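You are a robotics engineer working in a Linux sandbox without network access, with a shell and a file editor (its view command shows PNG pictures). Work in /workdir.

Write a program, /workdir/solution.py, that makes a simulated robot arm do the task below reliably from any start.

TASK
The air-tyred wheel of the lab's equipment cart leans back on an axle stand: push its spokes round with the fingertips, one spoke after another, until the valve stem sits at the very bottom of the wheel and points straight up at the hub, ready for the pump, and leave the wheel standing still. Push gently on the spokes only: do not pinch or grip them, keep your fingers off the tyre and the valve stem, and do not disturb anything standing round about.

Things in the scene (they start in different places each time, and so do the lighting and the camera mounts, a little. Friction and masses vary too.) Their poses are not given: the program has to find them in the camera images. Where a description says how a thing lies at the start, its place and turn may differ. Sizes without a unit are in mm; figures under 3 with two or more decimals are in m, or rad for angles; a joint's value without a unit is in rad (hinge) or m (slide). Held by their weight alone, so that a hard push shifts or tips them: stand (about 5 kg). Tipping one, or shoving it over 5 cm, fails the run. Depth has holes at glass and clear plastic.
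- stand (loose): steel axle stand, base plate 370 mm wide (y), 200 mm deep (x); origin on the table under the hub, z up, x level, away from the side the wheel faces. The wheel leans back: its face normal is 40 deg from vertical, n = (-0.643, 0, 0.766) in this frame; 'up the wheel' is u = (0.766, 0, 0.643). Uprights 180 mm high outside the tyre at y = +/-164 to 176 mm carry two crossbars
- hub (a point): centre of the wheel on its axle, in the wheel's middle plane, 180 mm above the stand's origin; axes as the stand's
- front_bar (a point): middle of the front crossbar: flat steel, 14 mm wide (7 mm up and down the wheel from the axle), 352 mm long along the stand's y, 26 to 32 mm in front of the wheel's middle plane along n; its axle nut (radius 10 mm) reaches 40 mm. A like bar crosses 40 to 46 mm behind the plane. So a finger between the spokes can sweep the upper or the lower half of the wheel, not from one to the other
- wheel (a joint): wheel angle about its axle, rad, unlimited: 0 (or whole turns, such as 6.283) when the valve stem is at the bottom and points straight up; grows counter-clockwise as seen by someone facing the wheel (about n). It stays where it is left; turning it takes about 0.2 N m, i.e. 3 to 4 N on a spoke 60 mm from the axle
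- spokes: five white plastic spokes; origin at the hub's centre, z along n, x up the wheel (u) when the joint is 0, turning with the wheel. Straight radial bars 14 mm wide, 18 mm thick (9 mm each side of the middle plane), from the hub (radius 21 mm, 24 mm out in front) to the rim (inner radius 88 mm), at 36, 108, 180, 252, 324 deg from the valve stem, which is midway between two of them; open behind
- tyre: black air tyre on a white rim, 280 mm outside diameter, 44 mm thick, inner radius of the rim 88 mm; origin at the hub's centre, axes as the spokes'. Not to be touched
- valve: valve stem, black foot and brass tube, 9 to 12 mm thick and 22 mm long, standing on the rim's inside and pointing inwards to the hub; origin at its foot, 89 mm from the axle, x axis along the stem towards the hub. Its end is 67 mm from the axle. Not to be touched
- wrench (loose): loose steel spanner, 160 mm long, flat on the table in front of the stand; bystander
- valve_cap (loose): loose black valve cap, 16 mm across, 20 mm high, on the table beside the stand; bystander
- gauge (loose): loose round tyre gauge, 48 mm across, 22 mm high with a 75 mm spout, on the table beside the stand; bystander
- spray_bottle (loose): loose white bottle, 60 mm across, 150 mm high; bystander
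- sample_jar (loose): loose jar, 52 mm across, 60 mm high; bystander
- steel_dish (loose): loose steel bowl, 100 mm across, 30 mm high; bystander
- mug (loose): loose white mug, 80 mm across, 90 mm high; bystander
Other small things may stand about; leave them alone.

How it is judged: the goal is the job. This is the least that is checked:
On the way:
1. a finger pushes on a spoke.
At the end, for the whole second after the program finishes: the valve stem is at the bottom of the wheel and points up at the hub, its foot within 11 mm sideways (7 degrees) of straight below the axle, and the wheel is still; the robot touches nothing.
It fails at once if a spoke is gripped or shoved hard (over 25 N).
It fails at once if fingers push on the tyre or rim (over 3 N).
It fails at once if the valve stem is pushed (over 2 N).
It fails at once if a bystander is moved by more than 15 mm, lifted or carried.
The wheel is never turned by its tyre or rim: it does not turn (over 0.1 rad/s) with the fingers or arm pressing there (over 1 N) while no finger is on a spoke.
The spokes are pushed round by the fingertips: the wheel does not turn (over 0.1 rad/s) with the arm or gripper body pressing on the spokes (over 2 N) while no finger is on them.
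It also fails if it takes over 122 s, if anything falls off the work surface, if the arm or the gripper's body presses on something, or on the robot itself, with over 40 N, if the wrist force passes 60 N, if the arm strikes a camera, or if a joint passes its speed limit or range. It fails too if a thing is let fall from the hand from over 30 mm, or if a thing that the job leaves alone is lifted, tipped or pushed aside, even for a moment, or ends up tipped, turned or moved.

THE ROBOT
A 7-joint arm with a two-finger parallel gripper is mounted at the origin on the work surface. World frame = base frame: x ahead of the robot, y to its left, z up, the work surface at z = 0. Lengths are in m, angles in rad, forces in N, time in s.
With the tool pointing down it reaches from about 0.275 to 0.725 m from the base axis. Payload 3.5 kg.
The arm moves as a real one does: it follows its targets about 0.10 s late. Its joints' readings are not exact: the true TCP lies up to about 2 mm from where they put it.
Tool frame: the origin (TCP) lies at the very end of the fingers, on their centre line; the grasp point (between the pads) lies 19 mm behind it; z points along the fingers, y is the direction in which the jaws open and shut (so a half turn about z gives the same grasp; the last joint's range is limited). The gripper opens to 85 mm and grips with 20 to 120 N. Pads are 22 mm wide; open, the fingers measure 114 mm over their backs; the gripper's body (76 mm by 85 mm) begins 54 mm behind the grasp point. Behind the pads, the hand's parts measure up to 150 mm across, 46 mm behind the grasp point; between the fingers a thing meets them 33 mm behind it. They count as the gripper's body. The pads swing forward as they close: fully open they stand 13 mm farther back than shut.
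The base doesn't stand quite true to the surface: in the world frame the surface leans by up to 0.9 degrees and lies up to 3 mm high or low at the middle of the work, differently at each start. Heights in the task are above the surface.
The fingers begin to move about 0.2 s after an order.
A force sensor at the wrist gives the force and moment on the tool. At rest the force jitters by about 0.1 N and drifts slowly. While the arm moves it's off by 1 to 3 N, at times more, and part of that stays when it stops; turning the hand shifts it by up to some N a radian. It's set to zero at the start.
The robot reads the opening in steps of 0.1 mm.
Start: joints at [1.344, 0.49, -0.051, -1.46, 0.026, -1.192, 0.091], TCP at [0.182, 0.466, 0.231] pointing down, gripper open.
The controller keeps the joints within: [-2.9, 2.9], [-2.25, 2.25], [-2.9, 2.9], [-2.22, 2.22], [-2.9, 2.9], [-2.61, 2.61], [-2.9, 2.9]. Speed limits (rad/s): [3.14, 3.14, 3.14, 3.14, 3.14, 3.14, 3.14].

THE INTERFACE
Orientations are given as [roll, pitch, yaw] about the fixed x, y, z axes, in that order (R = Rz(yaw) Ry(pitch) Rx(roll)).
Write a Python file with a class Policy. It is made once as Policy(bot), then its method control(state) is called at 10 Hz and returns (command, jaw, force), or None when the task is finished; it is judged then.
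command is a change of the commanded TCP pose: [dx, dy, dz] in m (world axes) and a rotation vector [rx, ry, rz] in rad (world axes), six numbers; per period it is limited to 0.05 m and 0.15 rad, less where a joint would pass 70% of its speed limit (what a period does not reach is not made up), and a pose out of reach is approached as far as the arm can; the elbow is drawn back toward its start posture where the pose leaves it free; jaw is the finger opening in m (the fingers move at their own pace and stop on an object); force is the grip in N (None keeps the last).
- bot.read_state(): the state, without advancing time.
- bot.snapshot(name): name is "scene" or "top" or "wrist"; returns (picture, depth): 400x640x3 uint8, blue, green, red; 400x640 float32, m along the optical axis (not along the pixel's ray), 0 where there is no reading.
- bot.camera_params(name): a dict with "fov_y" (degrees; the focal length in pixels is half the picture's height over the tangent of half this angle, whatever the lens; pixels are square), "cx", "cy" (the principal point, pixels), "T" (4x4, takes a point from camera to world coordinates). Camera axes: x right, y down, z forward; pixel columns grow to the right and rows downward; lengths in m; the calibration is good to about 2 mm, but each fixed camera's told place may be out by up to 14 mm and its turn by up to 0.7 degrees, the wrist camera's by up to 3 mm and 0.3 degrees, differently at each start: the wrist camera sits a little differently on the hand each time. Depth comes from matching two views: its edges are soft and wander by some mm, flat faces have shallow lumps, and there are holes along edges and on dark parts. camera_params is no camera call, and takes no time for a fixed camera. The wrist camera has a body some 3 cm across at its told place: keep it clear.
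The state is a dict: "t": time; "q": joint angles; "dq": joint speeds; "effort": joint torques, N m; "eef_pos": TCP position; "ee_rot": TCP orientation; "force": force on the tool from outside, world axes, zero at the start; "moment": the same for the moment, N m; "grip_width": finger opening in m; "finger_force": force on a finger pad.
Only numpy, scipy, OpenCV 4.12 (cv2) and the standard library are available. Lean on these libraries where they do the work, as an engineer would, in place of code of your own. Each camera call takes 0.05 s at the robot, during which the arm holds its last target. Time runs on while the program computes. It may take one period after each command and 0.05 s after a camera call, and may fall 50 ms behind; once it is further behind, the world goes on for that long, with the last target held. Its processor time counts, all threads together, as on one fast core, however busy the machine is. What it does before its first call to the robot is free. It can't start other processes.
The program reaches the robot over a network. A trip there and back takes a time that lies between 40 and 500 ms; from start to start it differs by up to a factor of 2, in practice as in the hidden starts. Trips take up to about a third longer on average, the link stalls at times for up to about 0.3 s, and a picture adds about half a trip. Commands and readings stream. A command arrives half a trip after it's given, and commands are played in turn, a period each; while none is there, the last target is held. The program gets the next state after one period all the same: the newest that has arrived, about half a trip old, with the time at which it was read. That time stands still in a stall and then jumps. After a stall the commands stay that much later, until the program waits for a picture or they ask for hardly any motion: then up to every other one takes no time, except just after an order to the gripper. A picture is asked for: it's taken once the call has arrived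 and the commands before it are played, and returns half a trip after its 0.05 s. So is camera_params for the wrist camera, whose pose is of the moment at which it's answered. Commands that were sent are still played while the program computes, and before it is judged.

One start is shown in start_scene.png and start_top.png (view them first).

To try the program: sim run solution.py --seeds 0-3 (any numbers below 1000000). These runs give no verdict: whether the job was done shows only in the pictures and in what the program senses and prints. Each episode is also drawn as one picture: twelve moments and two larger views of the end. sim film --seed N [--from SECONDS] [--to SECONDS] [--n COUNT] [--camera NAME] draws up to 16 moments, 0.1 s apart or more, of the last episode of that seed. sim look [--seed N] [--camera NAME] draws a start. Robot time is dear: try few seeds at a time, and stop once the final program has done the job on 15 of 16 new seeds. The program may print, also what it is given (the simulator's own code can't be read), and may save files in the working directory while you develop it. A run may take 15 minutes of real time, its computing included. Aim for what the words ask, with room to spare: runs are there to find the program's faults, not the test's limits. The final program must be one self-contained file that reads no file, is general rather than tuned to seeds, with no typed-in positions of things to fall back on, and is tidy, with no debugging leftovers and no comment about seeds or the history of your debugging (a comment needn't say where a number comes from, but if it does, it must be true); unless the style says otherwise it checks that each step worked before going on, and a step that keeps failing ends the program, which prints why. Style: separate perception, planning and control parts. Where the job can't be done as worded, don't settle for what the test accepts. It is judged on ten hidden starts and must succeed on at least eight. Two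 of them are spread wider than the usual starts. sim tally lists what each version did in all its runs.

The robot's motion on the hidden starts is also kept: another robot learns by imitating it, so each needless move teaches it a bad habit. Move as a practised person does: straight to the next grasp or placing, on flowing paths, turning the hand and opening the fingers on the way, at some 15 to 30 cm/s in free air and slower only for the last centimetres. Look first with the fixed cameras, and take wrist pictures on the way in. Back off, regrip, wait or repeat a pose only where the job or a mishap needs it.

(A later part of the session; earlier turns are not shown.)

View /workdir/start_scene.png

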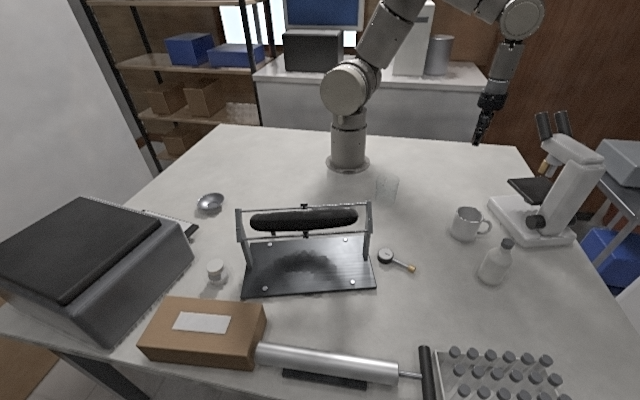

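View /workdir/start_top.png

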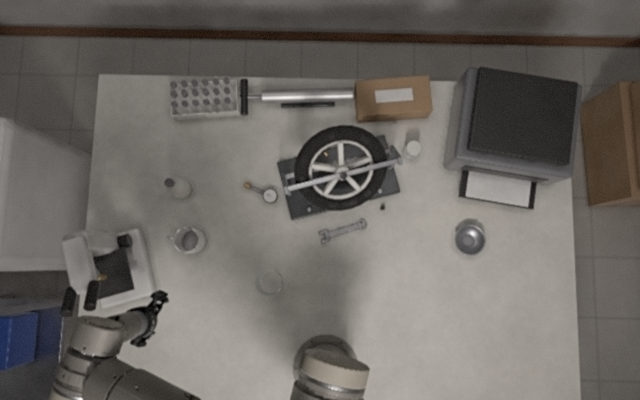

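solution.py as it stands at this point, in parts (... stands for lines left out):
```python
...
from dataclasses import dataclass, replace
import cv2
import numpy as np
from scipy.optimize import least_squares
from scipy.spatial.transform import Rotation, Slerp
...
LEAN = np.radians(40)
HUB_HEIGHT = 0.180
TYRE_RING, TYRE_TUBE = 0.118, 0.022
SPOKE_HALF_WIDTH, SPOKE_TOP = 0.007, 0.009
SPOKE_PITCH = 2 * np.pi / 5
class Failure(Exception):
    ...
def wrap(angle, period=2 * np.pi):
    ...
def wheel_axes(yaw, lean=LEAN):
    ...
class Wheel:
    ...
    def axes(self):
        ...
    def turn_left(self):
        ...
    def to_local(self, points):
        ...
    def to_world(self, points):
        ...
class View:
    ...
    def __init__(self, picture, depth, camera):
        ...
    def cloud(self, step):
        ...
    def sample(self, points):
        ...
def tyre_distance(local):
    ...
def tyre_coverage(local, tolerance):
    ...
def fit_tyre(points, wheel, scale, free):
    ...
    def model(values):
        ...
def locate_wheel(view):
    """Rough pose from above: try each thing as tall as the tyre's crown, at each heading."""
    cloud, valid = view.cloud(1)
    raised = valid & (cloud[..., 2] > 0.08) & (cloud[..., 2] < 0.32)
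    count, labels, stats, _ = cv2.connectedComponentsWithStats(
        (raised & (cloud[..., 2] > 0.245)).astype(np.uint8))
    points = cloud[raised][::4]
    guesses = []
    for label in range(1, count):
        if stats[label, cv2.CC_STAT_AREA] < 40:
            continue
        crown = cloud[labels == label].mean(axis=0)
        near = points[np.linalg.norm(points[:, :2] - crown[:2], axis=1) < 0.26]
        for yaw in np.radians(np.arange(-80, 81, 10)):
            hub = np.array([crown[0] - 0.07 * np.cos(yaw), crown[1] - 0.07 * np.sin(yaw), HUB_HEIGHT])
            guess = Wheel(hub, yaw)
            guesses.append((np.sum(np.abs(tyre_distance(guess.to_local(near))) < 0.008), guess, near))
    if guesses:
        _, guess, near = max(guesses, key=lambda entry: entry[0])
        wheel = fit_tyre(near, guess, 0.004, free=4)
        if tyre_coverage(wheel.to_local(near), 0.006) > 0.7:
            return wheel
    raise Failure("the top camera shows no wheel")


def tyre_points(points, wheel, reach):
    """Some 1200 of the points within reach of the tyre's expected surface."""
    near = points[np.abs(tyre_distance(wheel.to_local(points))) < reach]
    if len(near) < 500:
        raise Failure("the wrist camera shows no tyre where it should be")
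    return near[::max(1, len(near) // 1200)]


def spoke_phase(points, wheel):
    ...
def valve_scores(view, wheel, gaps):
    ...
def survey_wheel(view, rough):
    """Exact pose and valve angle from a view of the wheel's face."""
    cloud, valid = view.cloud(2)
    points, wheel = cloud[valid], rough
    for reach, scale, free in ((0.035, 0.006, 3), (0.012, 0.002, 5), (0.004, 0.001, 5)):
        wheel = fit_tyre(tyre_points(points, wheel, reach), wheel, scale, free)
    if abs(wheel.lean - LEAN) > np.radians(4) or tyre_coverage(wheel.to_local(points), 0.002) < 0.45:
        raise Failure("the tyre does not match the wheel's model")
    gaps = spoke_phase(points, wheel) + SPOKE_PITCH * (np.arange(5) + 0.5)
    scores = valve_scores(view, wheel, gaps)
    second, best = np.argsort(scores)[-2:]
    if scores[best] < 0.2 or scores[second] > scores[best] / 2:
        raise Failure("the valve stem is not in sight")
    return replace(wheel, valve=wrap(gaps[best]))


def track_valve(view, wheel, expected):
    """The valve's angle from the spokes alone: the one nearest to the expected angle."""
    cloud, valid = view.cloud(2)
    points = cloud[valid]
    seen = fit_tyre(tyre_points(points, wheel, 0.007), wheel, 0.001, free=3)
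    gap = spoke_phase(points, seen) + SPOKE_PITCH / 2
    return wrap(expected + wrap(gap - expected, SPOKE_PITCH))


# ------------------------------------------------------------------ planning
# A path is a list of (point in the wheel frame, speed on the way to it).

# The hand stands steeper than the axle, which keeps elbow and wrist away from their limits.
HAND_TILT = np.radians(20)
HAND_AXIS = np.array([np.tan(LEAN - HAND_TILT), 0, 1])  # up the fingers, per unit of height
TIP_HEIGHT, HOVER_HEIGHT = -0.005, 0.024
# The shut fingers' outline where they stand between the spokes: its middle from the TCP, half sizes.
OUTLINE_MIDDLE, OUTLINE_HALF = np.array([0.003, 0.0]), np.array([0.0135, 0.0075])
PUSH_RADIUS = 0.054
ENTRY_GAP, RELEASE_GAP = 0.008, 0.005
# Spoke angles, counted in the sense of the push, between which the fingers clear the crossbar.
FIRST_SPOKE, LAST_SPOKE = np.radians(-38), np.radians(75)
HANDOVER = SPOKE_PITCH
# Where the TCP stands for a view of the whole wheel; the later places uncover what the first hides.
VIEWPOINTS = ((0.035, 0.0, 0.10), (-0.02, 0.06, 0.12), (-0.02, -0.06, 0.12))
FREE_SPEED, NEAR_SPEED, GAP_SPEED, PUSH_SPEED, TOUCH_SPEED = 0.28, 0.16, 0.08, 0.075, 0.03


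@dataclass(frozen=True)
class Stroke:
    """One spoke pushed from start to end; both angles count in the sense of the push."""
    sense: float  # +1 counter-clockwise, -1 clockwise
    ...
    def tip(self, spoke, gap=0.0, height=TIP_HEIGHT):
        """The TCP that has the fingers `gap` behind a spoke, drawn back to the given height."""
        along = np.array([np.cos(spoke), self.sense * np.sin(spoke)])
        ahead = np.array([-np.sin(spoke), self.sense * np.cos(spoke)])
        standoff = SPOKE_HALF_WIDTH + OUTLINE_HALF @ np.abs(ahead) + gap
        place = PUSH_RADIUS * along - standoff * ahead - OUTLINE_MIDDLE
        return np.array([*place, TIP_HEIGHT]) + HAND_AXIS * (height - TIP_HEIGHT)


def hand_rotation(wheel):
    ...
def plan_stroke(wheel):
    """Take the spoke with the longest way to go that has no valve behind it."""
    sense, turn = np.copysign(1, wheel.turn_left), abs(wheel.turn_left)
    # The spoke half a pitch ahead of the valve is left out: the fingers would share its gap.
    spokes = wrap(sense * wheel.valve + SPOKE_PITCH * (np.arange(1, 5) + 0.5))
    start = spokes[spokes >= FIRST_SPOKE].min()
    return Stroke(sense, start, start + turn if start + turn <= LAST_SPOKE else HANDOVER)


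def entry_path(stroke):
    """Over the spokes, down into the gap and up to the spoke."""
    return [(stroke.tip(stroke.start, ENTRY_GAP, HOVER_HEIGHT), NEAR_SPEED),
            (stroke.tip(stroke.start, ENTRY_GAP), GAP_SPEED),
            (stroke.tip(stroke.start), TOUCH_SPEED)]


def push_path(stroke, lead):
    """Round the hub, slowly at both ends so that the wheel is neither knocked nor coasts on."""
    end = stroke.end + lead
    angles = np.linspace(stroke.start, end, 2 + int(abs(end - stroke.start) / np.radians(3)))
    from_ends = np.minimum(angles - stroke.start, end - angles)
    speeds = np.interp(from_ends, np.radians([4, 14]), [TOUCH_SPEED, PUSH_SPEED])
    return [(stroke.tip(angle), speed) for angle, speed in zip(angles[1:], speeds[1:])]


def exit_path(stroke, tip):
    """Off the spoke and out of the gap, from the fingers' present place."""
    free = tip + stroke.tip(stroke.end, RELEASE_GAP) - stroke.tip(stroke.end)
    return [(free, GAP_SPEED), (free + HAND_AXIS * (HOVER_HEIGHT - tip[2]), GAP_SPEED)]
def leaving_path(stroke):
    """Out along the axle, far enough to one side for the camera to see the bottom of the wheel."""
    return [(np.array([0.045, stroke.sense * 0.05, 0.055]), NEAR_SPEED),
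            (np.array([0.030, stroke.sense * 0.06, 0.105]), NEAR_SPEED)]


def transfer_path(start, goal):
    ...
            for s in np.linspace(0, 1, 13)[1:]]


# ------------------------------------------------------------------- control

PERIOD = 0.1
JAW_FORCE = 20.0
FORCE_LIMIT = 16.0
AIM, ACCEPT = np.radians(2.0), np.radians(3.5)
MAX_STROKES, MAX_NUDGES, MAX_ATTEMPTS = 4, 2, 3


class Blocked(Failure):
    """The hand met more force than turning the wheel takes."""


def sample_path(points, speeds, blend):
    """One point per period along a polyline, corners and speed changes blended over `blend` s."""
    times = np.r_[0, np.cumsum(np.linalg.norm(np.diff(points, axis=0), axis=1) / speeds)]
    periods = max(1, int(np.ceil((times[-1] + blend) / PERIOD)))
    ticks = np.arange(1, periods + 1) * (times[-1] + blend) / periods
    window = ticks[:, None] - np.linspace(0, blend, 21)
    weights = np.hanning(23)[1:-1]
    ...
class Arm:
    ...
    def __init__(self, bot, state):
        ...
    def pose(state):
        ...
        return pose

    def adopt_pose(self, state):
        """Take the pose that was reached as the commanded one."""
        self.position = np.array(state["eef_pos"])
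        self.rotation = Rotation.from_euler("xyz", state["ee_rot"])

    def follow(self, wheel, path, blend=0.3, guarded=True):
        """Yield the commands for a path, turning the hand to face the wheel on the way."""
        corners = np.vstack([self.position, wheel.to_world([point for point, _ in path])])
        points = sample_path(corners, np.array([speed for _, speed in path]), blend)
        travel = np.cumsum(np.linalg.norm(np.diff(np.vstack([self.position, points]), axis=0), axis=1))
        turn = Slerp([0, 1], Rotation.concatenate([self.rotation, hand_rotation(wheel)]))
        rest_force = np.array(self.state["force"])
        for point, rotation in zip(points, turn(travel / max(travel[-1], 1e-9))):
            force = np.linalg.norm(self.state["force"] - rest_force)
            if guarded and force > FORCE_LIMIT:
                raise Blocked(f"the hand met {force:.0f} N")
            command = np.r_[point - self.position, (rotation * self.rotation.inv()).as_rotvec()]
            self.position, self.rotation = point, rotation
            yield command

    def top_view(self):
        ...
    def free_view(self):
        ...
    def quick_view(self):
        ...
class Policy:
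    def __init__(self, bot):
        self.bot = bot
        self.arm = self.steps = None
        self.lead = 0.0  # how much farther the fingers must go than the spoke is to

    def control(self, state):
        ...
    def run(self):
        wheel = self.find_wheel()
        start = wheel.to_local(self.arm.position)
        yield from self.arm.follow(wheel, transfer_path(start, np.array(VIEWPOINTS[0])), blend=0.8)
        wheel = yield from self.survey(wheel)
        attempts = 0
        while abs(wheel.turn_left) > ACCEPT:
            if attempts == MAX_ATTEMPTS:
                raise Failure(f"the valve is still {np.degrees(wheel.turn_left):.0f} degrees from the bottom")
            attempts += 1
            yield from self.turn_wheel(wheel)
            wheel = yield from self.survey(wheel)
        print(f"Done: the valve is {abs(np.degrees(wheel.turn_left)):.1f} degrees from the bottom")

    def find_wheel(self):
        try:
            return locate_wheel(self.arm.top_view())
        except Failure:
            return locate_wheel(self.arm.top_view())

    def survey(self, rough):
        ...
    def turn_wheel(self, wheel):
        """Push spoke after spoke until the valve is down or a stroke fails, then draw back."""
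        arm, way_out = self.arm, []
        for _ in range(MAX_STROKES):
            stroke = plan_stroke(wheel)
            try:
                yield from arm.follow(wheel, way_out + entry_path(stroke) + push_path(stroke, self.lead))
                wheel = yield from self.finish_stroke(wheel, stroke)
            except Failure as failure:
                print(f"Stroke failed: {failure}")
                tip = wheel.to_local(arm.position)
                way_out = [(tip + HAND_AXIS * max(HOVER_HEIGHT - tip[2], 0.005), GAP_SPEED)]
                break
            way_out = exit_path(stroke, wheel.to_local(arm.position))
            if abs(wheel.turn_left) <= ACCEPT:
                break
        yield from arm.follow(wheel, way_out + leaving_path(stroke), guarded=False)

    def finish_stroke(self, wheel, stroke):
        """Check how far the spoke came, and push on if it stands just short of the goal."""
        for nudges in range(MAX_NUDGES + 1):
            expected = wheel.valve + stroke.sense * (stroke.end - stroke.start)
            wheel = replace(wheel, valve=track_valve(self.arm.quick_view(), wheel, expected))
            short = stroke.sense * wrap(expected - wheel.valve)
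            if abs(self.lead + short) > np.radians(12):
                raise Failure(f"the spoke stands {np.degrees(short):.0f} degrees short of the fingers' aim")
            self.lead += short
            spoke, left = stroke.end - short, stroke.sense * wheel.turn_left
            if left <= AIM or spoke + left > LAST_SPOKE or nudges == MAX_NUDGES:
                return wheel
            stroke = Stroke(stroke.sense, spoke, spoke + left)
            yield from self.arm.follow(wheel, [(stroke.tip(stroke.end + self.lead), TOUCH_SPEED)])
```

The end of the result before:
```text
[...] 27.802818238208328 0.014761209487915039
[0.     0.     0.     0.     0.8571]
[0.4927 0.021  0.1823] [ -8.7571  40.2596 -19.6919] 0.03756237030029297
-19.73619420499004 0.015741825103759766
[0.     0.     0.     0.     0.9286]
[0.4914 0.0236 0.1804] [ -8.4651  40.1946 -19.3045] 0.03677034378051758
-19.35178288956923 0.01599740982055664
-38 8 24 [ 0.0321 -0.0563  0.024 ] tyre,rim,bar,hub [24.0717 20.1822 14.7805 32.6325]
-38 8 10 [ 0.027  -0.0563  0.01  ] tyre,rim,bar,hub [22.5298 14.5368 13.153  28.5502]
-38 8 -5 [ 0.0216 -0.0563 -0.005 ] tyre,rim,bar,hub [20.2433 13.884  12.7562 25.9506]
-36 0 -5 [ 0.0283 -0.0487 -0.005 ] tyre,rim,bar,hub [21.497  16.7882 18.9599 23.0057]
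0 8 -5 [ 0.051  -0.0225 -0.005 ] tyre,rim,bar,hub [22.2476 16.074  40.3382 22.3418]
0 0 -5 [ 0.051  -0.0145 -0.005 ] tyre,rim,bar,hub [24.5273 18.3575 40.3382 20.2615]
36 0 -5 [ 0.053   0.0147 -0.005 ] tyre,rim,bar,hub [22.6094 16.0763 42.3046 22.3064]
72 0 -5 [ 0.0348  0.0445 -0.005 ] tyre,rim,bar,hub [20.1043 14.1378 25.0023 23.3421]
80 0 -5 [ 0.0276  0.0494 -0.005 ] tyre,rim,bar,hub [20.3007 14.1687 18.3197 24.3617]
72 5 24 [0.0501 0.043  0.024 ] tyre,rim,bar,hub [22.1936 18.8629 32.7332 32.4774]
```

```bash
cd /workdir; cat > tail.py <<'E'

import pickle,os
_P=Policy; LOG={'st':[],'views':[]}
def _wrap(name):
    f=globals()[name]
    def g(view,*a):
        try: r=f(view,*a)
        except Failure as e: LOG['views'].append((name,view.__dict__,None)); raise
        LOG['views'].append((name,view.__dict__,dict(r.__dict__) if isinstance(r,Wheel) else r))
        print(name, (np.round(r.hub,4),np.round(np.degrees([r.yaw,r.lean,r.valve]),1)) if isinstance(r,Wheel) else (round(np.degrees(r),1),'exp',round(np.degrees(a[1]),1)) if name[0]=='t' else np.round(r,2))
        return r
    globals()[name]=g
for n in('locate_wheel','survey_wheel','track_valve'): _wrap(n)
class Policy(_P):
    def control(s,st):
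        r=_P.control(s,st); LOG['st'].append((st,s.arm.position.copy()))
        if r is None:
            q=np.array([a['q'] for a,_ in LOG['st']]);k=len([f for f in os.listdir('/workdir/d') if f[0]=='r'])
            print('log',k,'q4min',q[:,3].min().round(2),'q6max',q[:,5].max().round(2),'lead',np.degrees(s.lead).round(1))
            pickle.dump(LOG,open(f'/workdir/d/r{k}.pkl','wb'))
        return r
E
cat solution.py tail.py > dbg.py; sim run dbg.py --seeds 0-1
```

```text
seed 0: ran (14.89 s, 0.05 s of it while the program computed)
  peaks (forces smoothed over 0.04 s; joint_speed as a share of its limit): {'wrist_N': 6.61, 'joint_speed': 0.19}
  printed:
    locate_wheel (array([ 0.5332, -0.0015,  0.185 ]), array([-17.4,  40. ,   0. ]))
    survey_wheel (array([ 0.5228, -0.0022,  0.1832]), array([-16. ,  39.8,  27.3]))
    track_valve (np.float64(107.0), 'exp', np.float64(108.0))
    track_valve (np.float64(-179.4), 'exp', np.float64(180.0))
    survey_wheel (array([ 0.5191, -0.0024,  0.1816]), array([-16.3,  39.6, 180. ]))
    Done: the valve is 0.0 degrees from the bottom
    log 1 q4min -1.69 q6max -0.65 lead 0.4
seed 1: ran (14.29 s)
  peaks (forces smoothed over 0.04 s; joint_speed as a share of its limit): {'wrist_N': 7.5, 'joint_speed': 0.16}
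  printed:
    locate_wheel (array([0.6242, 0.1979, 0.1727]), array([15.9, 40. ,  0. ]))
    survey_wheel (array([0.6314, 0.177 , 0.1771]), array([ 15.4,  39.2, -17.9]))
    track_valve (np.float64(-108.4), 'exp', np.float64(-108.0))
    track_valve (np.float64(-179.6), 'exp', np.float64(-180.0))
    survey_wheel (array([0.63  , 0.1774, 0.1772]), array([  15.6,   39.1, -179.5]))
    Done: the valve is 0.5 degrees from the bottom
    log 0 q4min -1.5 q6max -0.8 lead -0.0
seed 0 drawn, picture: /workdir/pics/film_12_0.png
seed 1 drawn, picture: /workdir/pics/film_12_1.png
2 run
```

View /workdir/pics/film_12_0.png

```bash
cd /workdir; cat > l.py <<'E'
import pickle,sys
from solution import *
np.set_printoptions(precision=1,suppress=True,linewidth=200)
L=pickle.load(open(f'd/r{sys.argv[1]}.pkl','rb'));w=Wheel(**L['views'][1][2]);pp=None
for st,c in L['st']:
    v=0 if pp is None else np.linalg.norm(c-pp)*1e3;pp=c
    print(f"{st['t']:.2f} v{v:.0f}",w.to_local(c)*1e3,w.to_local(st['eef_pos'])*1e3,st['force']@w.axes,round(st['finger_force'],1),st['grip_width'].__round__(4))
ims=[]
for n,v,r in L['views'][1:]:
    im=v['picture'].copy()
    W=Wheel(**r) if isinstance(r,dict) else replace(w,valve=r)
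    def pr(p):
        l=(W.to_world(p)-v['pose'][:3,3])@v['pose'][:3,:3];return tuple((l[:2]/l[2]*v['focal']+v['centre']).round().astype(int).tolist())
    for k in range(5):
        a=W.valve+SPOKE_PITCH*(k+.5);d=np.array([np.cos(a),np.sin(a),0]);t=np.array([-d[1],d[0],0])
        for s in(-.007,.007): cv2.line(im,pr(d*.025+t*s+[0,0,.009]),pr(d*.088+t*s+[0,0,.009]),(0,0,255),1)
    cv2.circle(im,pr(np.array([np.cos(W.valve),np.sin(W.valve),0])*.073),9,(0,255,0),1);ims.append(im)
cv2.imwrite('a.png',np.vstack([np.hstack(ims[:2]),np.hstack(ims[-2:])]))
E
python3 l.py 1
```

View /workdir/a.png

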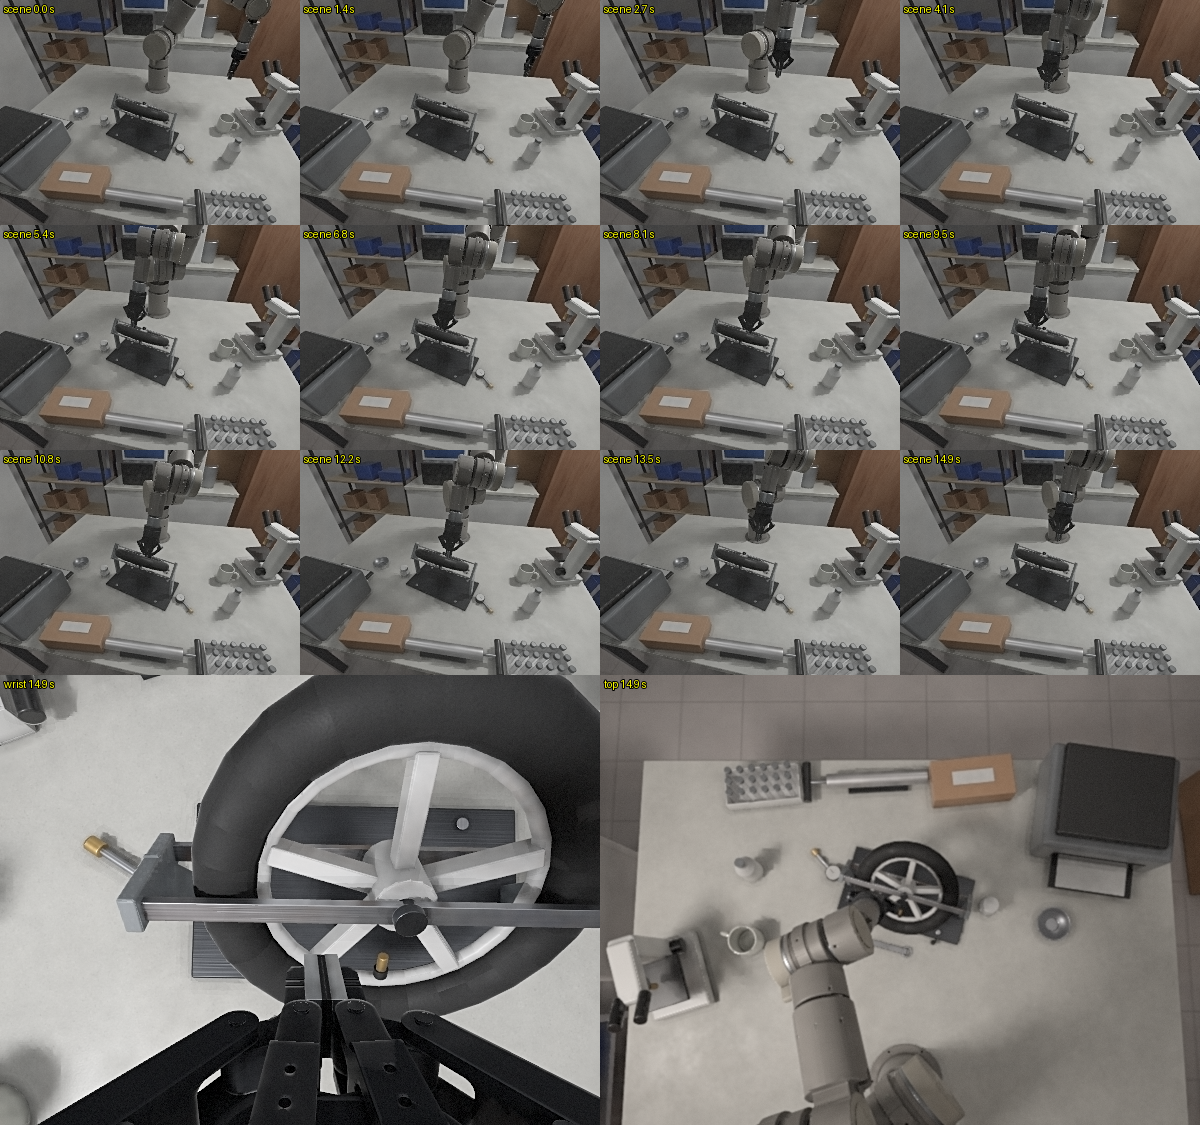

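```text
0.00 v0 [-322.6  352.7  328.5] [-322.8  352.8  328.6] [0. 0. 0.] 0.0 0.0854
0.48 v2 [-321.3  351.8  328.3] [-322.8  352.8  328.6] [ 0.  -0.1 -0.1] 0.0 0.0854
0.61 v5 [-317.1  348.8  327.7] [-322.8  352.8  328.5] [0.1 0.  0. ] 0.0 0.0854
0.69 v10 [-308.9  343.   326.3] [-322.8  352.8  328.6] [-0.  -0.1  0.1] 0.0 0.0854
0.82 v16 [-295.9  333.7  323.9] [-322.8  352.8  328.6] [-0.  -0.2 -0. ] 0.0 0.0854
0.92 v22 [-278.6  321.2  320.5] [-322.6  352.8  328.7] [-0.6 -0.1 -0.6] 0.0 0.0849
0.98 v25 [-258.6  306.5  316.1] [-321.4  352.8  329. ] [-0.6 -0.2 -0.1] 0.0 0.0766
1.07 v27 [-237.4  290.6  310.8] [-318.2  352.4  328.9] [-0.5  1.1  0.2] 0.0 0.0651
1.21 v27 [-216.3  274.3  304.6] [-307.3  346.1  327.3] [-0.   1.9 -0.7] 0.0 0.044
1.32 v27 [-195.6  257.8  297.6] [-293.2  336.   325. ] [-1.2  0.2  0.3] 0.0 0.0269
1.39 v27 [-175.4  241.1  289.7] [-280.3  327.   322.7] [ 0.3  1.4 -0.6] 0.0 0.0149
1.48 v27 [-155.6  224.3  281. ] [-262.9  314.   319.3] [ 1.8  0.9 -0.3] 0.0 0.0011
1.60 v27 [-136.4  207.4  271.5] [-238.1  295.8  313.5] [ 2.1  1.  -0.3] 0.0 0.0
1.68 v27 [-117.7  190.4  261. ] [-222.1  283.6  309.2] [ 2.3 -0.8 -1.3] 0.0 0.0
1.77 v27 [-99.6 173.3 249.7] [-201.2  267.1  302.7] [ 1.7  0.9 -1.4] 0.0 0.0
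1.88 v27 [-82.1 156.1 237.5] [-180.8  250.5  295.2] [ 3.9 -0.5 -1.8] 0.0 0.0
2.00 v27 [-65.3 138.9 224.5] [-156.   229.5  284.7] [ 4.3 -0.9 -1.8] 0.0 0.0
2.12 v27 [-49.2 121.7 210.6] [-133.5  209.8  273.7] [ 4.7 -1.6 -0.8] 0.0 0.0
2.20 v27 [-33.8 104.6 196. ] [-118.4  195.8  265.4] [ 5.4 -3.8 -2.2] 0.0 0.0
2.27 v27 [-19.1  87.4 180.5] [-108.4  187.1  259.2] [ 5.2  0.7 -1.8] 0.0 0.0
2.42 v27 [ -5.2  70.4 164.3] [-84.2 163.6 242. ] [ 5.7 -1.6 -2.8] 0.0 0.0
2.50 v27 [  7.9  53.6 147.6] [-69.8 149.  231.5] [ 5.1 -2.6 -2.9] 0.0 0.0
2.62 v25 [ 19.5  38.1 131.5] [-49.8 128.8 216.2] [ 6.  -3.3 -3. ] 0.0 0.0
2.67 v22 [ 29.1  24.8 117.5] [-40.1 118.5 207.9] [ 6.8 -2.7 -3.5] 0.0 0.0
2.79 v16 [ 36.1  14.9 106.7] [-22.7  98.6 190.4] [ 6.9 -2.9 -4.6] 0.0 0.0
2.90 v10 [40.4  8.7 99.9] [ -9.9  82.4 175.6] [ 8.3 -3.5 -2.3] 0.0 0.0
3.00 v5 [42.5  5.6 96.5] [  2.1  65.1 159.3] [ 7.7 -6.6 -2.2] 0.0 0.0
3.10 v2 [43.2  4.6 95.3] [ 14.5  48.6 142.9] [ 8.6 -3.6 -3.1] 0.0 0.0
3.16 v0 [43.3  4.5 95.2] [ 21.   39.7 133.6] [ 7.1 -6.  -3.6] 0.0 0.0
3.30 v4 [46.1  7.2 95.3] [ 33.9  20.2 114.8] [ 8.2 -7.1 -3.9] 0.0 0.0
4.30 v7 [47.1  3.7 89. ] [45.7  7.5 96.1] [ 8.  -6.4 -3.1] 0.0 0.0
4.38 v14 [49.  -3.1 76.7] [45.7  7.5 96.1] [ 8.  -6.4 -3.1] 0.0 0.0
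4.48 v15 [ 51.1 -10.6  63.2] [45.7  7.4 96.1] [ 7.9 -6.4 -3.2] 0.0 0.0
4.59 v16 [ 53.2 -18.   49.8] [45.8  7.2 96. ] [ 7.9 -6.3 -3.3] 0.0 0.0
4.66 v15 [ 55.2 -25.3  36.5] [46.   6.9 95.4] [ 7.9 -6.6 -2.8] 0.0 0.0
4.80 v13 [ 56.  -30.7  24.8] [48.9  2.7 88.3] [ 7.7 -6.2 -2.1] 0.0 0.0
4.90 v9 [ 54.4 -32.3  16.2] [49.8 -3.8 77.4] [ 7.9 -7.2 -3.3] 0.0 0.0
4.98 v8 [ 51.7 -32.3   8.9] [51.2 -9.4 67.4] [ 9.5 -6.2 -3. ] 0.0 0.0
5.10 v8 [ 49.1 -32.3   1.7] [ 51.8 -18.9  51.5] [ 6.2 -6.6 -3.2] 0.0 0.0
5.19 v6 [ 47.4 -31.4  -3.5] [ 53.5 -25.8  39.2] [ 7.9 -8.  -3.6] 0.0 0.0
5.29 v3 [ 47.2 -29.1  -5. ] [ 54.5 -31.8  27.2] [ 8.7 -7.4 -4.4] 0.0 0.0
5.40 v3 [ 47.6 -26.3  -5. ] [ 54.6 -33.5  17.7] [ 7.4 -6.  -3.4] 0.0 0.0
5.47 v3 [ 48.3 -23.5  -5. ] [ 54.3 -32.9  12.6] [ 8.3 -6.7 -3. ] 0.0 0.0
5.60 v3 [ 49.3 -20.4  -5. ] [ 50.7 -32.1   4.9] [ 8.4 -6.3 -2.5] 0.0 0.0
5.69 v4 [ 50.5 -16.5  -5. ] [ 48.1 -31.9  -0.8] [ 8.6 -6.2 -2.9] 0.0 0.0
5.79 v6 [ 52. -11.  -5.] [ 46.  -30.3  -4.5] [ 8.2 -7.  -3.4] 0.0 0.0
5.90 v7 [53.4 -4.1 -5. ] [ 45.7 -29.2  -5.1] [ 8.2 -8.3 -2.1] 0.6 -0.0
6.00 v7 [54.   3.1 -5. ] [ 46.3 -27.5  -5. ] [  6.5 -10.5  -2.9] 2.2 -0.0
6.05 v7 [53.6 10.3 -5. ] [ 46.8 -25.5  -4.9] [  5.6 -10.2  -3.2] 2.0 -0.0
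6.20 v7 [52.2 17.4 -5. ] [ 48.7 -19.   -5. ] [  4.3 -10.4  -3.1] 1.9 -0.0
6.30 v7 [49.8 24.2 -5. ] [ 50.1 -14.6  -5. ] [  3.6 -12.5  -2.4] 2.3 -0.0
6.39 v7 [46.6 30.6 -5. ] [51.6 -9.  -5. ] [  4.5 -11.9  -2.4] 2.2 -0.0
6.47 v6 [43.1 35.8 -5. ] [53.  -2.9 -5.1] [  5.4 -11.7  -2.2] 2.0 -0.0
6.58 v5 [40.2 39.3 -5. ] [53.7  4.5 -5.1] [  6.  -12.   -2.6] 1.9 -0.0
6.65 v3 [37.9 41.7 -5. ] [53.4  9.9 -5.2] [  7.4 -11.5  -3.6] 1.8 -0.0
6.80 v3 [35.9 43.5 -5. ] [50.8 20.4 -5.1] [  7.5 -11.9  -3.9] 1.8 -0.0
6.89 v1 [34.9 44.4 -5. ] [48.9 27.1 -5. ] [  8.8 -11.5  -2.9] 1.7 -0.0
7.00 v0 [34.8 44.5 -5. ] [46.2 34.6 -5.1] [  9.4 -11.8  -3.4] 2.0 -0.0
7.10 v0 [35.2 44.4 -5. ] [42.1 39.8 -5.2] [ 9.3 -9.2 -3.2] 1.3 -0.0
7.76 v3 [37.9 43.6 -3.8] [34.8 44.2 -5.2] [11.2 -7.5 -3.3] 1.7 -0.0
7.84 v6 [41.6 43.   1.1] [34.6 44.3 -5.2] [11.3 -7.5 -3.4] 1.7 -0.0
7.92 v8 [44.3 43.   8.2] [34.5 44.4 -5.2] [11.2 -7.3 -3.1] 1.7 -0.0
8.04 v8 [47.  42.9 15.5] [34.4 44.5 -5.2] [11.1 -7.8 -3.1] 1.7 -0.0
8.14 v7 [49.6 40.2 21.5] [34.3 44.4 -5.4] [11.1 -7.1 -2.6] 1.7 -0.0
8.25 v11 [52.2 29.7 23.8] [34.5 43.2 -3.8] [ 7.9 -6.6 -4. ] 0.1 0.0
8.35 v15 [54.8 14.7 24. ] [38.7 42.4  1. ] [ 8.2 -7.4 -2.7] 0.0 0.0
8.46 v16 [57.3 -0.6 24. ] [43.5 42.7  8.6] [ 7.9 -6.4 -2.6] 0.0 0.0
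8.55 v14 [ 59.5 -14.8  23.5] [46.3 42.9 15.5] [ 8.  -6.1 -3.4] 0.0 0.0
8.63 v9 [ 59.4 -22.5  19.8] [48.9 40.8 20.6] [ 8.1 -7.5 -3.5] 0.0 0.0
8.75 v7 [ 57.2 -23.7  13.1] [53.2 33.8 23.6] [ 9.1 -4.4 -3.3] 0.0 0.0
8.86 v8 [ 54.5 -23.7   5.8] [55.6 16.1 24.4] [ 6.3 -6.6 -3.7] 0.0 0.0
8.96 v7 [ 52.1 -23.4  -1. ] [57.4  0.  24.6] [ 7.7 -7.5 -3. ] 0.0 0.0
9.06 v4 [ 50.8 -21.9  -4.5] [ 60.  -14.6  24.2] [ 7.8 -7.8 -2.2] 0.0 0.0
9.15 v3 [ 50.7 -19.2  -5. ] [ 60.9 -23.   21.6] [ 8.8 -7.  -3. ] 0.0 0.0
9.26 v3 [ 50.8 -16.3  -5. ] [ 59.5 -24.5  15.5] [ 8.8 -6.4 -2.7] 0.0 0.0
9.35 v3 [ 51.4 -13.3  -5. ] [ 55.5 -23.8   8.1] [ 8.2 -6.1 -3.8] 0.0 0.0
9.45 v4 [52.5 -9.2 -5. ] [ 52.5 -23.4   1.7] [ 8.5 -6.1 -2.7] 0.0 0.0
9.49 v6 [53.6 -3.2 -5. ] [ 51.6 -23.4  -0.8] [ 7.8 -6.6 -2.9] 0.0 0.0
9.61 v7 [54.  4. -5.] [ 49.7 -21.8  -4.8] [ 8.9 -6.  -3.4] 0.0 0.0
9.74 v7 [53.5 11.2 -5. ] [ 49.5 -20.5  -5.1] [ 10.6 -12.1  -2.5] 2.6 -0.0
9.84 v7 [51.9 18.3 -5. ] [ 49.9 -16.7  -5.1] [ 7.9 -9.8 -3.2] 1.8 -0.0
9.94 v7 [49.4 25.1 -5. ] [ 50.2 -13.3  -5. ] [  5.2 -11.4  -4.3] 2.1 -0.0
10.04 v7 [46.1 31.4 -5. ] [50.8 -8.1 -5. ] [  4.4 -11.3  -2.9] 2.1 -0.0
10.16 v6 [42.5 36.5 -5. ] [52.  -0.3 -5. ] [  4.9 -11.3  -3. ] 2.1 -0.0
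10.26 v5 [39.5 40.  -5. ] [52.1  7.4 -5.2] [  5.6 -11.8  -2.9] 2.0 -0.0
10.33 v3 [37.1 42.4 -5. ] [51.4 13.4 -5.3] [  7.2 -12.   -3.8] 1.9 -0.0
10.46 v3 [35.1 44.2 -5. ] [48.4 23.  -5.2] [  7.7 -10.9  -4.5] 1.7 -0.0
10.56 v1 [34.1 45.1 -5. ] [47.  30.  -5.2] [  9.1 -11.2  -3.8] 1.8 -0.0
10.66 v0 [33.9 45.2 -5. ] [44.6 35.2 -5.1] [ 10.1 -12.7  -4.3] 2.1 -0.0
10.72 v1 [34.4 45.  -5. ] [42.  38.3 -5.1] [  9.7 -10.8  -3.9] 1.6 -0.0
11.38 v3 [37.2 44.3 -3.7] [33.8 45.1 -5.1] [ 9.9 -9.3 -3.5] 1.4 -0.0
11.49 v6 [40.9 43.7  1.4] [33.8 45.  -5.1] [10.1 -9.1 -3.5] 1.5 -0.0
11.59 v8 [43.6 43.6  8.6] [33.8 45.  -5.1] [10.3 -9.  -3.5] 1.5 -0.0
11.67 v8 [46.3 43.7 16.1] [33.8 45.  -5.1] [10.3 -9.1 -3.5] 1.5 -0.0
11.80 v9 [48.  44.3 25.1] [33.8 44.8 -5.1] [10.2 -7.5 -3.3] 1.3 -0.0
11.90 v13 [47.2 46.6 38.2] [33.8 43.8 -4.2] [ 8.2 -6.4 -4.6] 0.2 0.0
11.97 v16 [44.7 49.6 53.3] [36.1 43.3 -1.2] [ 7.7 -6.4 -4.1] 0.0 0.0
12.09 v16 [41.  52.7 68.3] [42.2 43.4  7.6] [ 8.4 -6.1 -3.8] 0.0 0.0
12.19 v16 [36.6 55.6 83.1] [45.3 43.6 15.6] [ 8.3 -6.8 -3.4] 0.0 0.0
12.28 v15 [32.5 58.4 96.8] [47.3 43.8 23.6] [ 8.1 -5.9 -3.5] 0.0 0.0
12.40 v8 [ 30.3  59.8 104. ] [48.7 47.  37. ] [ 7.5 -5.6 -3.1] 0.0 0.0
12.48 v1 [ 30.  60. 105.] [46.5 49.  48.6] [ 7.3 -5.7 -2.6] 0.0 0.0
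12.60 v0 [ 30.   59.8 105.1] [42.5 52.7 66.5] [ 8.4 -5.2 -2.7] 0.0 0.0
```

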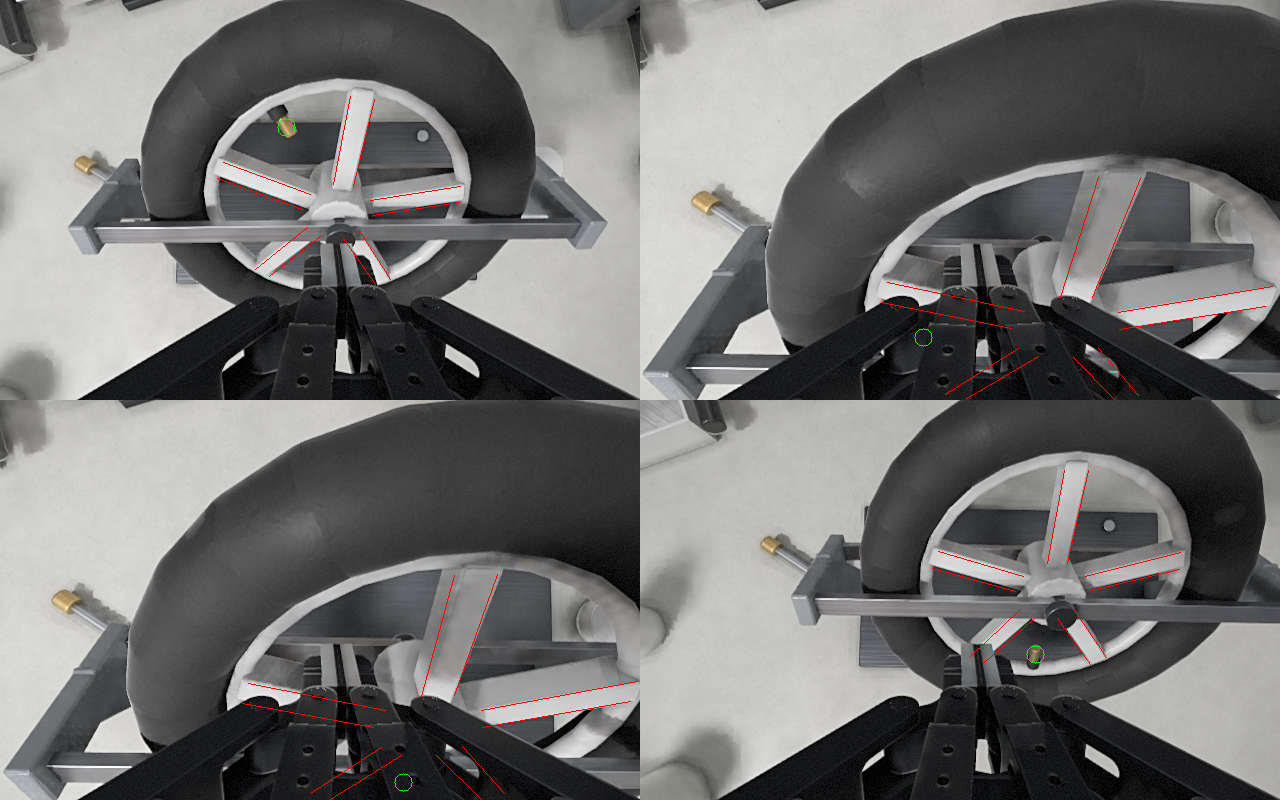

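```bash
cd /workdir; python3 - <<'E'
s=open('solution.py').read()
def rep(a,b):
    global s
    assert s.count(a)==1,a
    s=s.replace(a,b)
rep("(-0.02, 0.06, 0.12), (-0.02, -0.06, 0.12))","(-0.04, 0.06, 0.12), (0.09, -0.06, 0.08))")
rep("FORCE_LIMIT = 16.0\n","# Limits on the change of the wrist force along a path; turning the hand alone shifts the reading.\nPUSH_LIMIT, TRANSFER_LIMIT = 16.0, 35.0\n")
rep("blend=0.3, guarded=True","blend=0.3, limit=PUSH_LIMIT")
rep("if guarded and force > FORCE_LIMIT:","if force > limit:")
rep("leaving_path(stroke), guarded=False)","leaving_path(stroke), limit=np.inf)")
rep("""        start = wheel.to_local(self.arm.position)
        yield from self.arm.follow(wheel, transfer_path(start, np.array(VIEWPOINTS[0])), blend=0.8)
""","""        transfer = transfer_path(wheel.to_local(self.arm.position), np.array(VIEWPOINTS[0]))
        yield from self.arm.follow(wheel, transfer, blend=0.8, limit=TRANSFER_LIMIT)
""")
rep("self.lead = 0.0  # how much farther the fingers must go than the spoke is to","self.lead = {1: 0.0, -1: 0.0}  # per sense, the measured angle by which a spoke lags the fingers' aim")
rep("""            try:
                yield from arm.follow(wheel, way_out + entry_path(stroke) + push_path(stroke, self.lead))
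""","""            path = way_out + entry_path(stroke) + push_path(stroke, self.lead[stroke.sense])
            try:
                yield from arm.follow(wheel, path)
""")
rep("""            if abs(self.lead + short) > np.radians(12):""","""            lead = self.lead[stroke.sense] + short
            if abs(lead) > MAX_LEAD:""")
rep("self.lead += short","self.lead[stroke.sense] = lead")
rep("stroke.end + self.lead), TOUCH","stroke.end + lead), TOUCH")
rep("AIM, ACCEPT = np.radians(2.0), np.radians(3.5)","AIM, ACCEPT, MAX_LEAD = np.radians([2.0, 3.5, 12.0])")
rep("sense: float  #","sense: int  #")
rep("np.copysign(1, wheel.turn_left), abs","(1 if wheel.turn_left > 0 else -1), abs")
rep("stroke.sense * 0.06, 0.105","stroke.sense * 0.065, 0.105")
rep('''class Blocked(Failure):
    """The hand met more force than turning the wheel takes."""


''','')
rep("raise Blocked(","raise Failure(")
open('solution.py','w').write(s)
E
sed -i "s/np.degrees(s.lead).round(1)/np.degrees(list(s.lead.values())).round(1)/; s/'survey_wheel','track_valve')/'survey_wheel','track_valve','valve_scores')/" tail.py
cat solution.py tail.py > dbg.py
cat dbg.py - > stress.py <<'E'
GOAL=[np.pi]
Wheel.turn_left=property(lambda s: wrap(GOAL[0]-s.valve))
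class Policy(Policy):
    def run(s):
        w=s.find_wheel()
        yield from s.arm.follow(w,transfer_path(w.to_local(s.arm.position),np.array(VIEWPOINTS[0])),blend=.8,limit=35)
        w=yield from s.survey(w)
        sg=np.sign(w.valve); GOAL[0]=sg*np.radians(106)
        print('-- park valve behind bar, lead too small'); s.lead[int(sg)]=np.radians(-6)
        try: yield from s.turn_wheel(w)
        except Failure as e: print(e)
        yield from s.arm.follow(w,[(np.array(VIEWPOINTS[0]),.15)])
        GOAL[0]=np.pi
        w=yield from s.survey(w)
        print('-- overshoot'); s.lead[int(sg)]=np.radians(7)
        yield from s.turn_wheel(w)
        w=yield from s.survey(w)
E
sim run stress.py --seeds 7-7; sim run stress.py --seeds 10-10
```

```text
seed 7: ran (19.95 s)
  peaks (forces smoothed over 0.04 s; joint_speed as a share of its limit): {'wrist_N': 6.42, 'joint_speed': 0.22}
  printed:
    locate_wheel (array([0.4919, 0.0159, 0.1824]), array([-7.7, 40. ,  0. ]))
    valve_scores [0.   0.   0.   0.   0.84]
    survey_wheel (array([0.491 , 0.0209, 0.1817]), array([ -9. ,  40. , -19.7]))
    -- park valve behind bar, lead too small
    track_valve (np.float64(-99.8), 'exp', np.float64(-106.0))
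    track_valve (np.float64(-106.7), 'exp', np.float64(-106.0))
    valve_scores [0. 0. 0. 0. 0.]
    Looking again: the valve stem is not in sight
    valve_scores [0.   0.   0.   0.11 0.  ]
    Looking again: the valve stem is not in sight
    valve_scores [0. 0. 0. 0. 0.]
    Stopped: the valve stem is not in sight
    log 2 q4min -2.06 q6max -0.57 lead [ 0.  -0.5]
seed 7 drawn, picture: /workdir/pics/film_13_7.png
1 run
seed 10: ran (32.3 s, 0.11 s of it while the program computed)
  peaks (forces smoothed over 0.04 s; joint_speed as a share of its limit): {'wrist_N': 7.2, 'joint_speed': 0.27}
  printed:
    locate_wheel (array([ 0.554 , -0.155 ,  0.1796]), array([-11.4,  40. ,   0. ]))
    valve_scores [1. 0. 0. 0. 0.]
    survey_wheel (array([ 0.5548, -0.1557,  0.1777]), array([-11.9,  39.4,   0.4]))
    -- park valve behind bar, lead too small
    track_valve (np.float64(100.9), 'exp', np.float64(106.0))
    track_valve (np.float64(107.0), 'exp', np.float64(106.0))
    valve_scores [0. 0. 0. 0. 0.]
    Looking again: the valve stem is not in sight
    valve_scores [0.   0.77 0.   0.   0.  ]
    survey_wheel (array([ 0.5539, -0.1565,  0.1783]), array([-12.1,  39.6, 106.2]))
    -- overshoot
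    track_valve (np.float64(-171.2), 'exp', np.float64(180.0))
    track_valve (np.float64(175.3), 'exp', np.float64(-180.0))
    track_valve (np.float64(-175.0), 'exp', np.float64(180.0))
    track_valve (np.float64(-177.9), 'exp', np.float64(-180.0))
    track_valve (np.float64(179.1), 'exp', np.float64(-180.0))
    valve_scores [0. 0. 1. 0. 0.]
    survey_wheel (array([ 0.5528, -0.1553,  0.177 ]), array([-11.8,  39.1, 177. ]))
    log 3 q4min -1.89 q6max -0.65 lead [-6.9 -3.5]
seed 10 drawn, picture: /workdir/pics/film_14_10.png
1 run
```

```bash
cd /workdir; cat > c.py <<'E'
import pickle,sys
from solution import *
np.set_printoptions(precision=1,suppress=True,linewidth=200)
for k in map(int,sys.argv[1:]):
    L=pickle.load(open(f'd/r{k}.pkl','rb'));V=[v for v in L['views'] if v[0]!='valve_scores'];w=Wheel(**V[1][2])
    P=np.array([w.to_local(s['eef_pos']) for s,_ in L['st']]);F=np.array([s['finger_force'] for s,_ in L['st']])
    on=[i for i in range(8,len(F)) if F[i]>.3 and F[i-6:i].max()<=.3]
    sg=1 if w.turn_left>0 else -1
    for i,valve in list(zip(on,[w.valve,V[2][2]])):
        st=plan_stroke(replace(w,valve=valve));a=st.start;ah=np.array([-np.sin(a),sg*np.cos(a),0])
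        print(k,'spoke',round(np.degrees(a)),'contact between gap mm',np.array([(st.tip(a)-P[j])@ah for j in(i-1,i)])*1e3,'n',round(P[i,2]*1e3,1),'Fmax',F.max().round(1))
E
python3 c.py 0 1 2 3; python3 - <<'E'
import pickle,cv2,numpy as np
L=pickle.load(open('/workdir/d/r2.pkl','rb'));V=[v[1]['picture'] for v in L['views'] if v[0]=='survey_wheel']
cv2.imwrite('/workdir/a.png',np.vstack([np.hstack(V[:2]),np.hstack(V[2:4])]))
E
```

View /workdir/a.png

```text
0 spoke -18 contact between gap mm [4.2 1.4] n -5.8 Fmax 2.6
0 spoke 0 contact between gap mm [5.8 3.8] n -5.0 Fmax 2.6
1 spoke -9 contact between gap mm [6.1 5.1] n -5.1 Fmax 2.6
1 spoke -1 contact between gap mm [6.1 4.8] n -5.1 Fmax 2.6
2 spoke -16 contact between gap mm [5.2 3.4] n -5.7 Fmax 2.3
3 spoke -36 contact between gap mm [3.5 1.4] n -5.5 Fmax 3.0
3 spoke -7 contact between gap mm [1.8 1.3] n -2.8 Fmax 3.0
```

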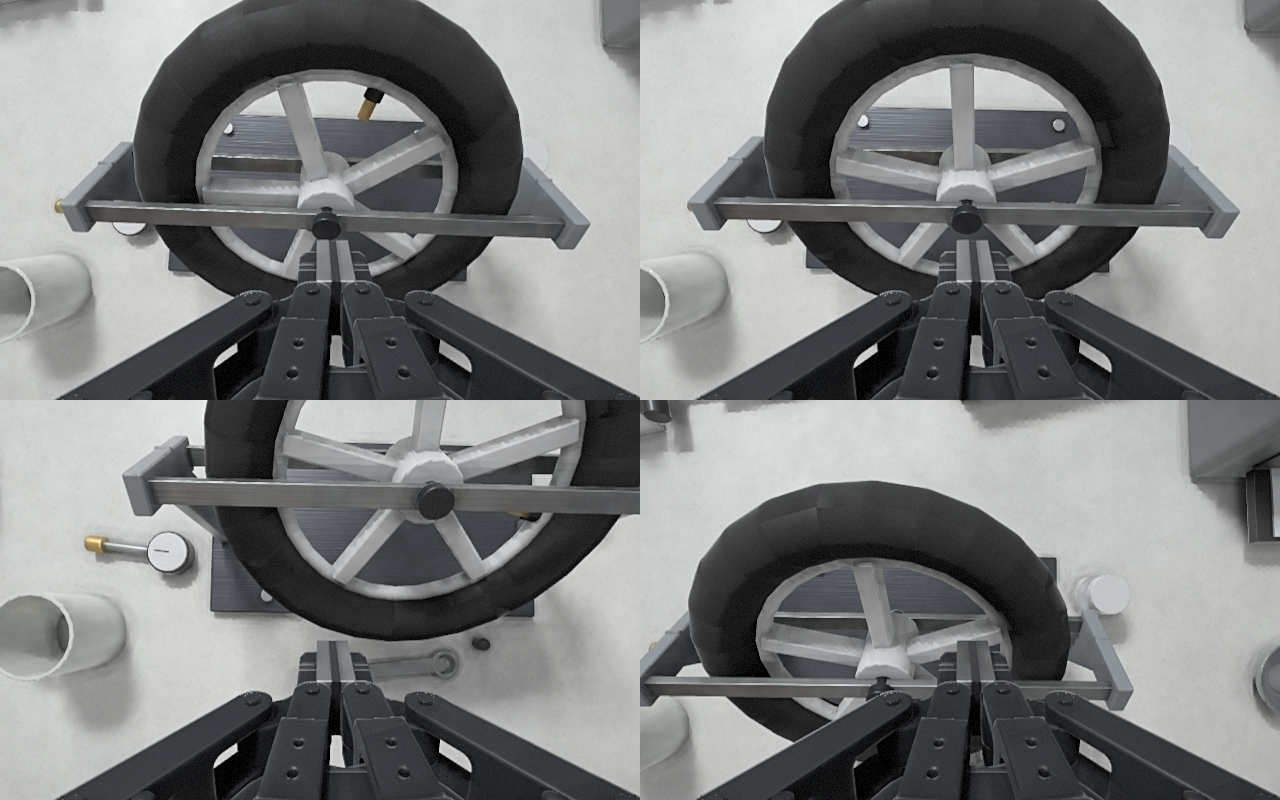

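```bash
cd /workdir; python3 - <<'E'
s=open('solution.py').read()
def rep(a,b):
    global s
    assert s.count(a)==1,a
    s=s.replace(a,b)
rep("(-0.04, 0.06, 0.12), (0.09, -0.06, 0.08))","(-0.055, 0.0, 0.13), (0.10, 0.0, 0.09))")
rep("0.002) < 0.45","0.002) < 0.35")
rep("""# The shut fingers' outline where they stand between the spokes: its middle from the TCP, half sizes.
OUTLINE_MIDDLE, OUTLINE_HALF = np.array([0.003, 0.0]), np.array([0.0135, 0.0075])
""","""# Corners of the shut fingers' outline between the spokes, from the TCP: pads, then the ribs behind them.
OUTLINE = np.array([(x, side * y) for side in (-1, 1) for x, y in
                    ((-0.0105, 0.0075), (0.0165, 0.0075), (-0.001, 0.0125), (0.013, 0.0125))])
OUTLINE_MIDDLE = OUTLINE.mean(axis=0)
""")
rep("""        standoff = SPOKE_HALF_WIDTH + OUTLINE_HALF @ np.abs(ahead) + gap
        place = PUSH_RADIUS * along - standoff * ahead - OUTLINE_MIDDLE
""","""        standoff = SPOKE_HALF_WIDTH + np.max(OUTLINE @ ahead) + gap
        place = (PUSH_RADIUS - OUTLINE_MIDDLE @ along) * along - standoff * ahead
""")
rep("PUSH_RADIUS = 0.054","PUSH_RADIUS = 0.055")
rep("ENTRY_GAP, RELEASE_GAP = 0.008","ENTRY_GAP, RELEASE_GAP = 0.007")
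rep('''    """Take the spoke with the longest way to go that has no valve behind it."""''','''    """Finish the turn in one stroke if a spoke allows it; else take the one that can go farthest."""''')
rep("""    start = spokes[spokes >= FIRST_SPOKE].min()
    return Stroke(sense, start, start + turn if start + turn <= LAST_SPOKE else HANDOVER)
""","""    spokes = spokes[spokes >= FIRST_SPOKE]
    finishing = spokes[spokes + turn <= LAST_SPOKE]
    if finishing.size:
        return Stroke(sense, finishing.max(), finishing.max() + turn)
    return Stroke(sense, spokes.min(), HANDOVER)
""")
rep('''def entry_path(stroke):
    """Over the spokes, down into the gap and up to the spoke."""
    return [(stroke.tip(stroke.start, ENTRY_GAP, HOVER_HEIGHT), NEAR_SPEED),
            (stroke.tip(stroke.start, ENTRY_GAP), GAP_SPEED),
            (stroke.tip(stroke.start), TOUCH_SPEED)]


def push_path(stroke, lead):
    """Round the hub, slowly at both ends so that the wheel is neither knocked nor coasts on."""
    end = stroke.end + lead
    angles = np.linspace(stroke.start, end, 2 + int(abs(end - stroke.start) / np.radians(3)))
    from_ends = np.minimum(angles - stroke.start, end - angles)
    speeds = np.interp(from_ends, np.radians([4, 14]), [TOUCH_SPEED, PUSH_SPEED])
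    return [(stroke.tip(angle), speed) for angle, speed in zip(angles[1:], speeds[1:])]
''','''def stroke_path(stroke, lead):
    """Over the spokes, down into the gap and round the hub, to `lead` beyond the stroke's end.

    The push is slow at both ends, so that the wheel is not knocked and does not coast on.
    """
    start, end = stroke.start + min(lead, 0), stroke.end + lead
    angles = np.linspace(start, end, 2 + int((end - start) / np.radians(3)))
    from_ends = np.minimum(angles - start, end - angles)
    speeds = np.interp(from_ends, np.radians([4, 14]), [TOUCH_SPEED, PUSH_SPEED])
    return [(stroke.tip(start, ENTRY_GAP, HOVER_HEIGHT), NEAR_SPEED),
            (stroke.tip(start, ENTRY_GAP), GAP_SPEED),
            *((stroke.tip(angle), speed) for angle, speed in zip(angles, speeds))]
''')
rep("""            path = way_out + entry_path(stroke) + push_path(stroke, self.lead[stroke.sense])
            try:
                yield from arm.follow(wheel, path)
""","""            try:
                yield from arm.follow(wheel, way_out + stroke_path(stroke, self.lead[stroke.sense]))
""")
rep("""        try:
            return locate_wheel(self.arm.top_view())
        except""","""        \"\"\"The wheel's rough pose; a poor picture gets one more try.\"\"\"
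        try:
            return locate_wheel(self.arm.top_view())
        except""")
open('solution.py','w').write(s)
E
python3 t.py | tail -10
sed -n '/^GOAL=/,$p' stress.py > st_tail.py; cat solution.py tail.py > dbg.py; cat dbg.py st_tail.py > stress.py; sim run stress.py --seeds 7-7
```

```text
-38 8 24 [ 0.0309 -0.0576  0.024 ] tyre,rim,bar,hub [23.7046 19.9174 13.538  33.3291]
-38 8 10 [ 0.0258 -0.0576  0.01  ] tyre,rim,bar,hub [22.0258 14.0511 11.9379 29.0536]
-38 8 -5 [ 0.0203 -0.0576 -0.005 ] tyre,rim,bar,hub [20.015  13.3077 11.5503 26.6245]
-36 0 -5 [ 0.027  -0.0502 -0.005 ] tyre,rim,bar,hub [21.2812 16.3129 17.7295 23.413 ]
0 8 -5 [ 0.0505 -0.0275 -0.005 ] tyre,rim,bar,hub [21.0222 14.7151 39.8554 23.8676]
0 0 -5 [ 0.0505 -0.0195 -0.005 ] tyre,rim,bar,hub [23.3649 17.4598 39.8554 20.9177]
36 0 -5 [ 0.0529  0.0146 -0.005 ] tyre,rim,bar,hub [22.7262 16.2647 42.1372 22.1152]
72 0 -5 [ 0.0349  0.045  -0.005 ] tyre,rim,bar,hub [19.8712 13.6546 25.1531 23.8595]
80 0 -5 [ 0.0278  0.0502 -0.005 ] tyre,rim,bar,hub [19.9824 13.5083 18.4376 25.0842]
72 5 24 [0.0502 0.0435 0.024 ] tyre,rim,bar,hub [21.7897 18.5913 32.899  32.9385]
seed 7: ran (28.02 s, 0.05 s of it while the program computed)
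  peaks (forces smoothed over 0.04 s; joint_speed as a share of its limit): {'wrist_N': 6.95, 'joint_speed': 0.2}
  printed:
    locate_wheel (array([0.4919, 0.0159, 0.1824]), array([-7.7, 40. ,  0. ]))
    valve_scores [0.   0.   0.   0.   0.84]
    survey_wheel (array([0.491 , 0.0209, 0.1817]), array([ -9. ,  40. , -19.7]))
    -- park valve behind bar, lead too small
    track_valve (np.float64(-99.8), 'exp', np.float64(-106.0))
    track_valve (np.float64(-106.9), 'exp', np.float64(-106.0))
    valve_scores [0. 0. 0. 0. 0.]
    Looking again: the valve stem is not in sight
    valve_scores [0.   0.   0.   0.53 0.  ]
    survey_wheel (array([0.492 , 0.0201, 0.1831]), array([  -9.1,   40.3, -105.6]))
    -- overshoot
    track_valve (np.float64(173.7), 'exp', np.float64(-180.0))
    track_valve (np.float64(177.2), 'exp', np.float64(180.0))
    track_valve (np.float64(-178.8), 'exp', np.float64(180.0))
    valve_scores [0.   0.   0.87 0.   0.  ]
    survey_wheel (array([0.4877, 0.0207, 0.1808]), array([  -9.3,   39.8, -179.4]))
    log 4 q4min -2.17 q6max -0.55 lead [1.5 0.7]
seed 7 drawn, picture: /workdir/pics/film_15_7.png
1 run
```

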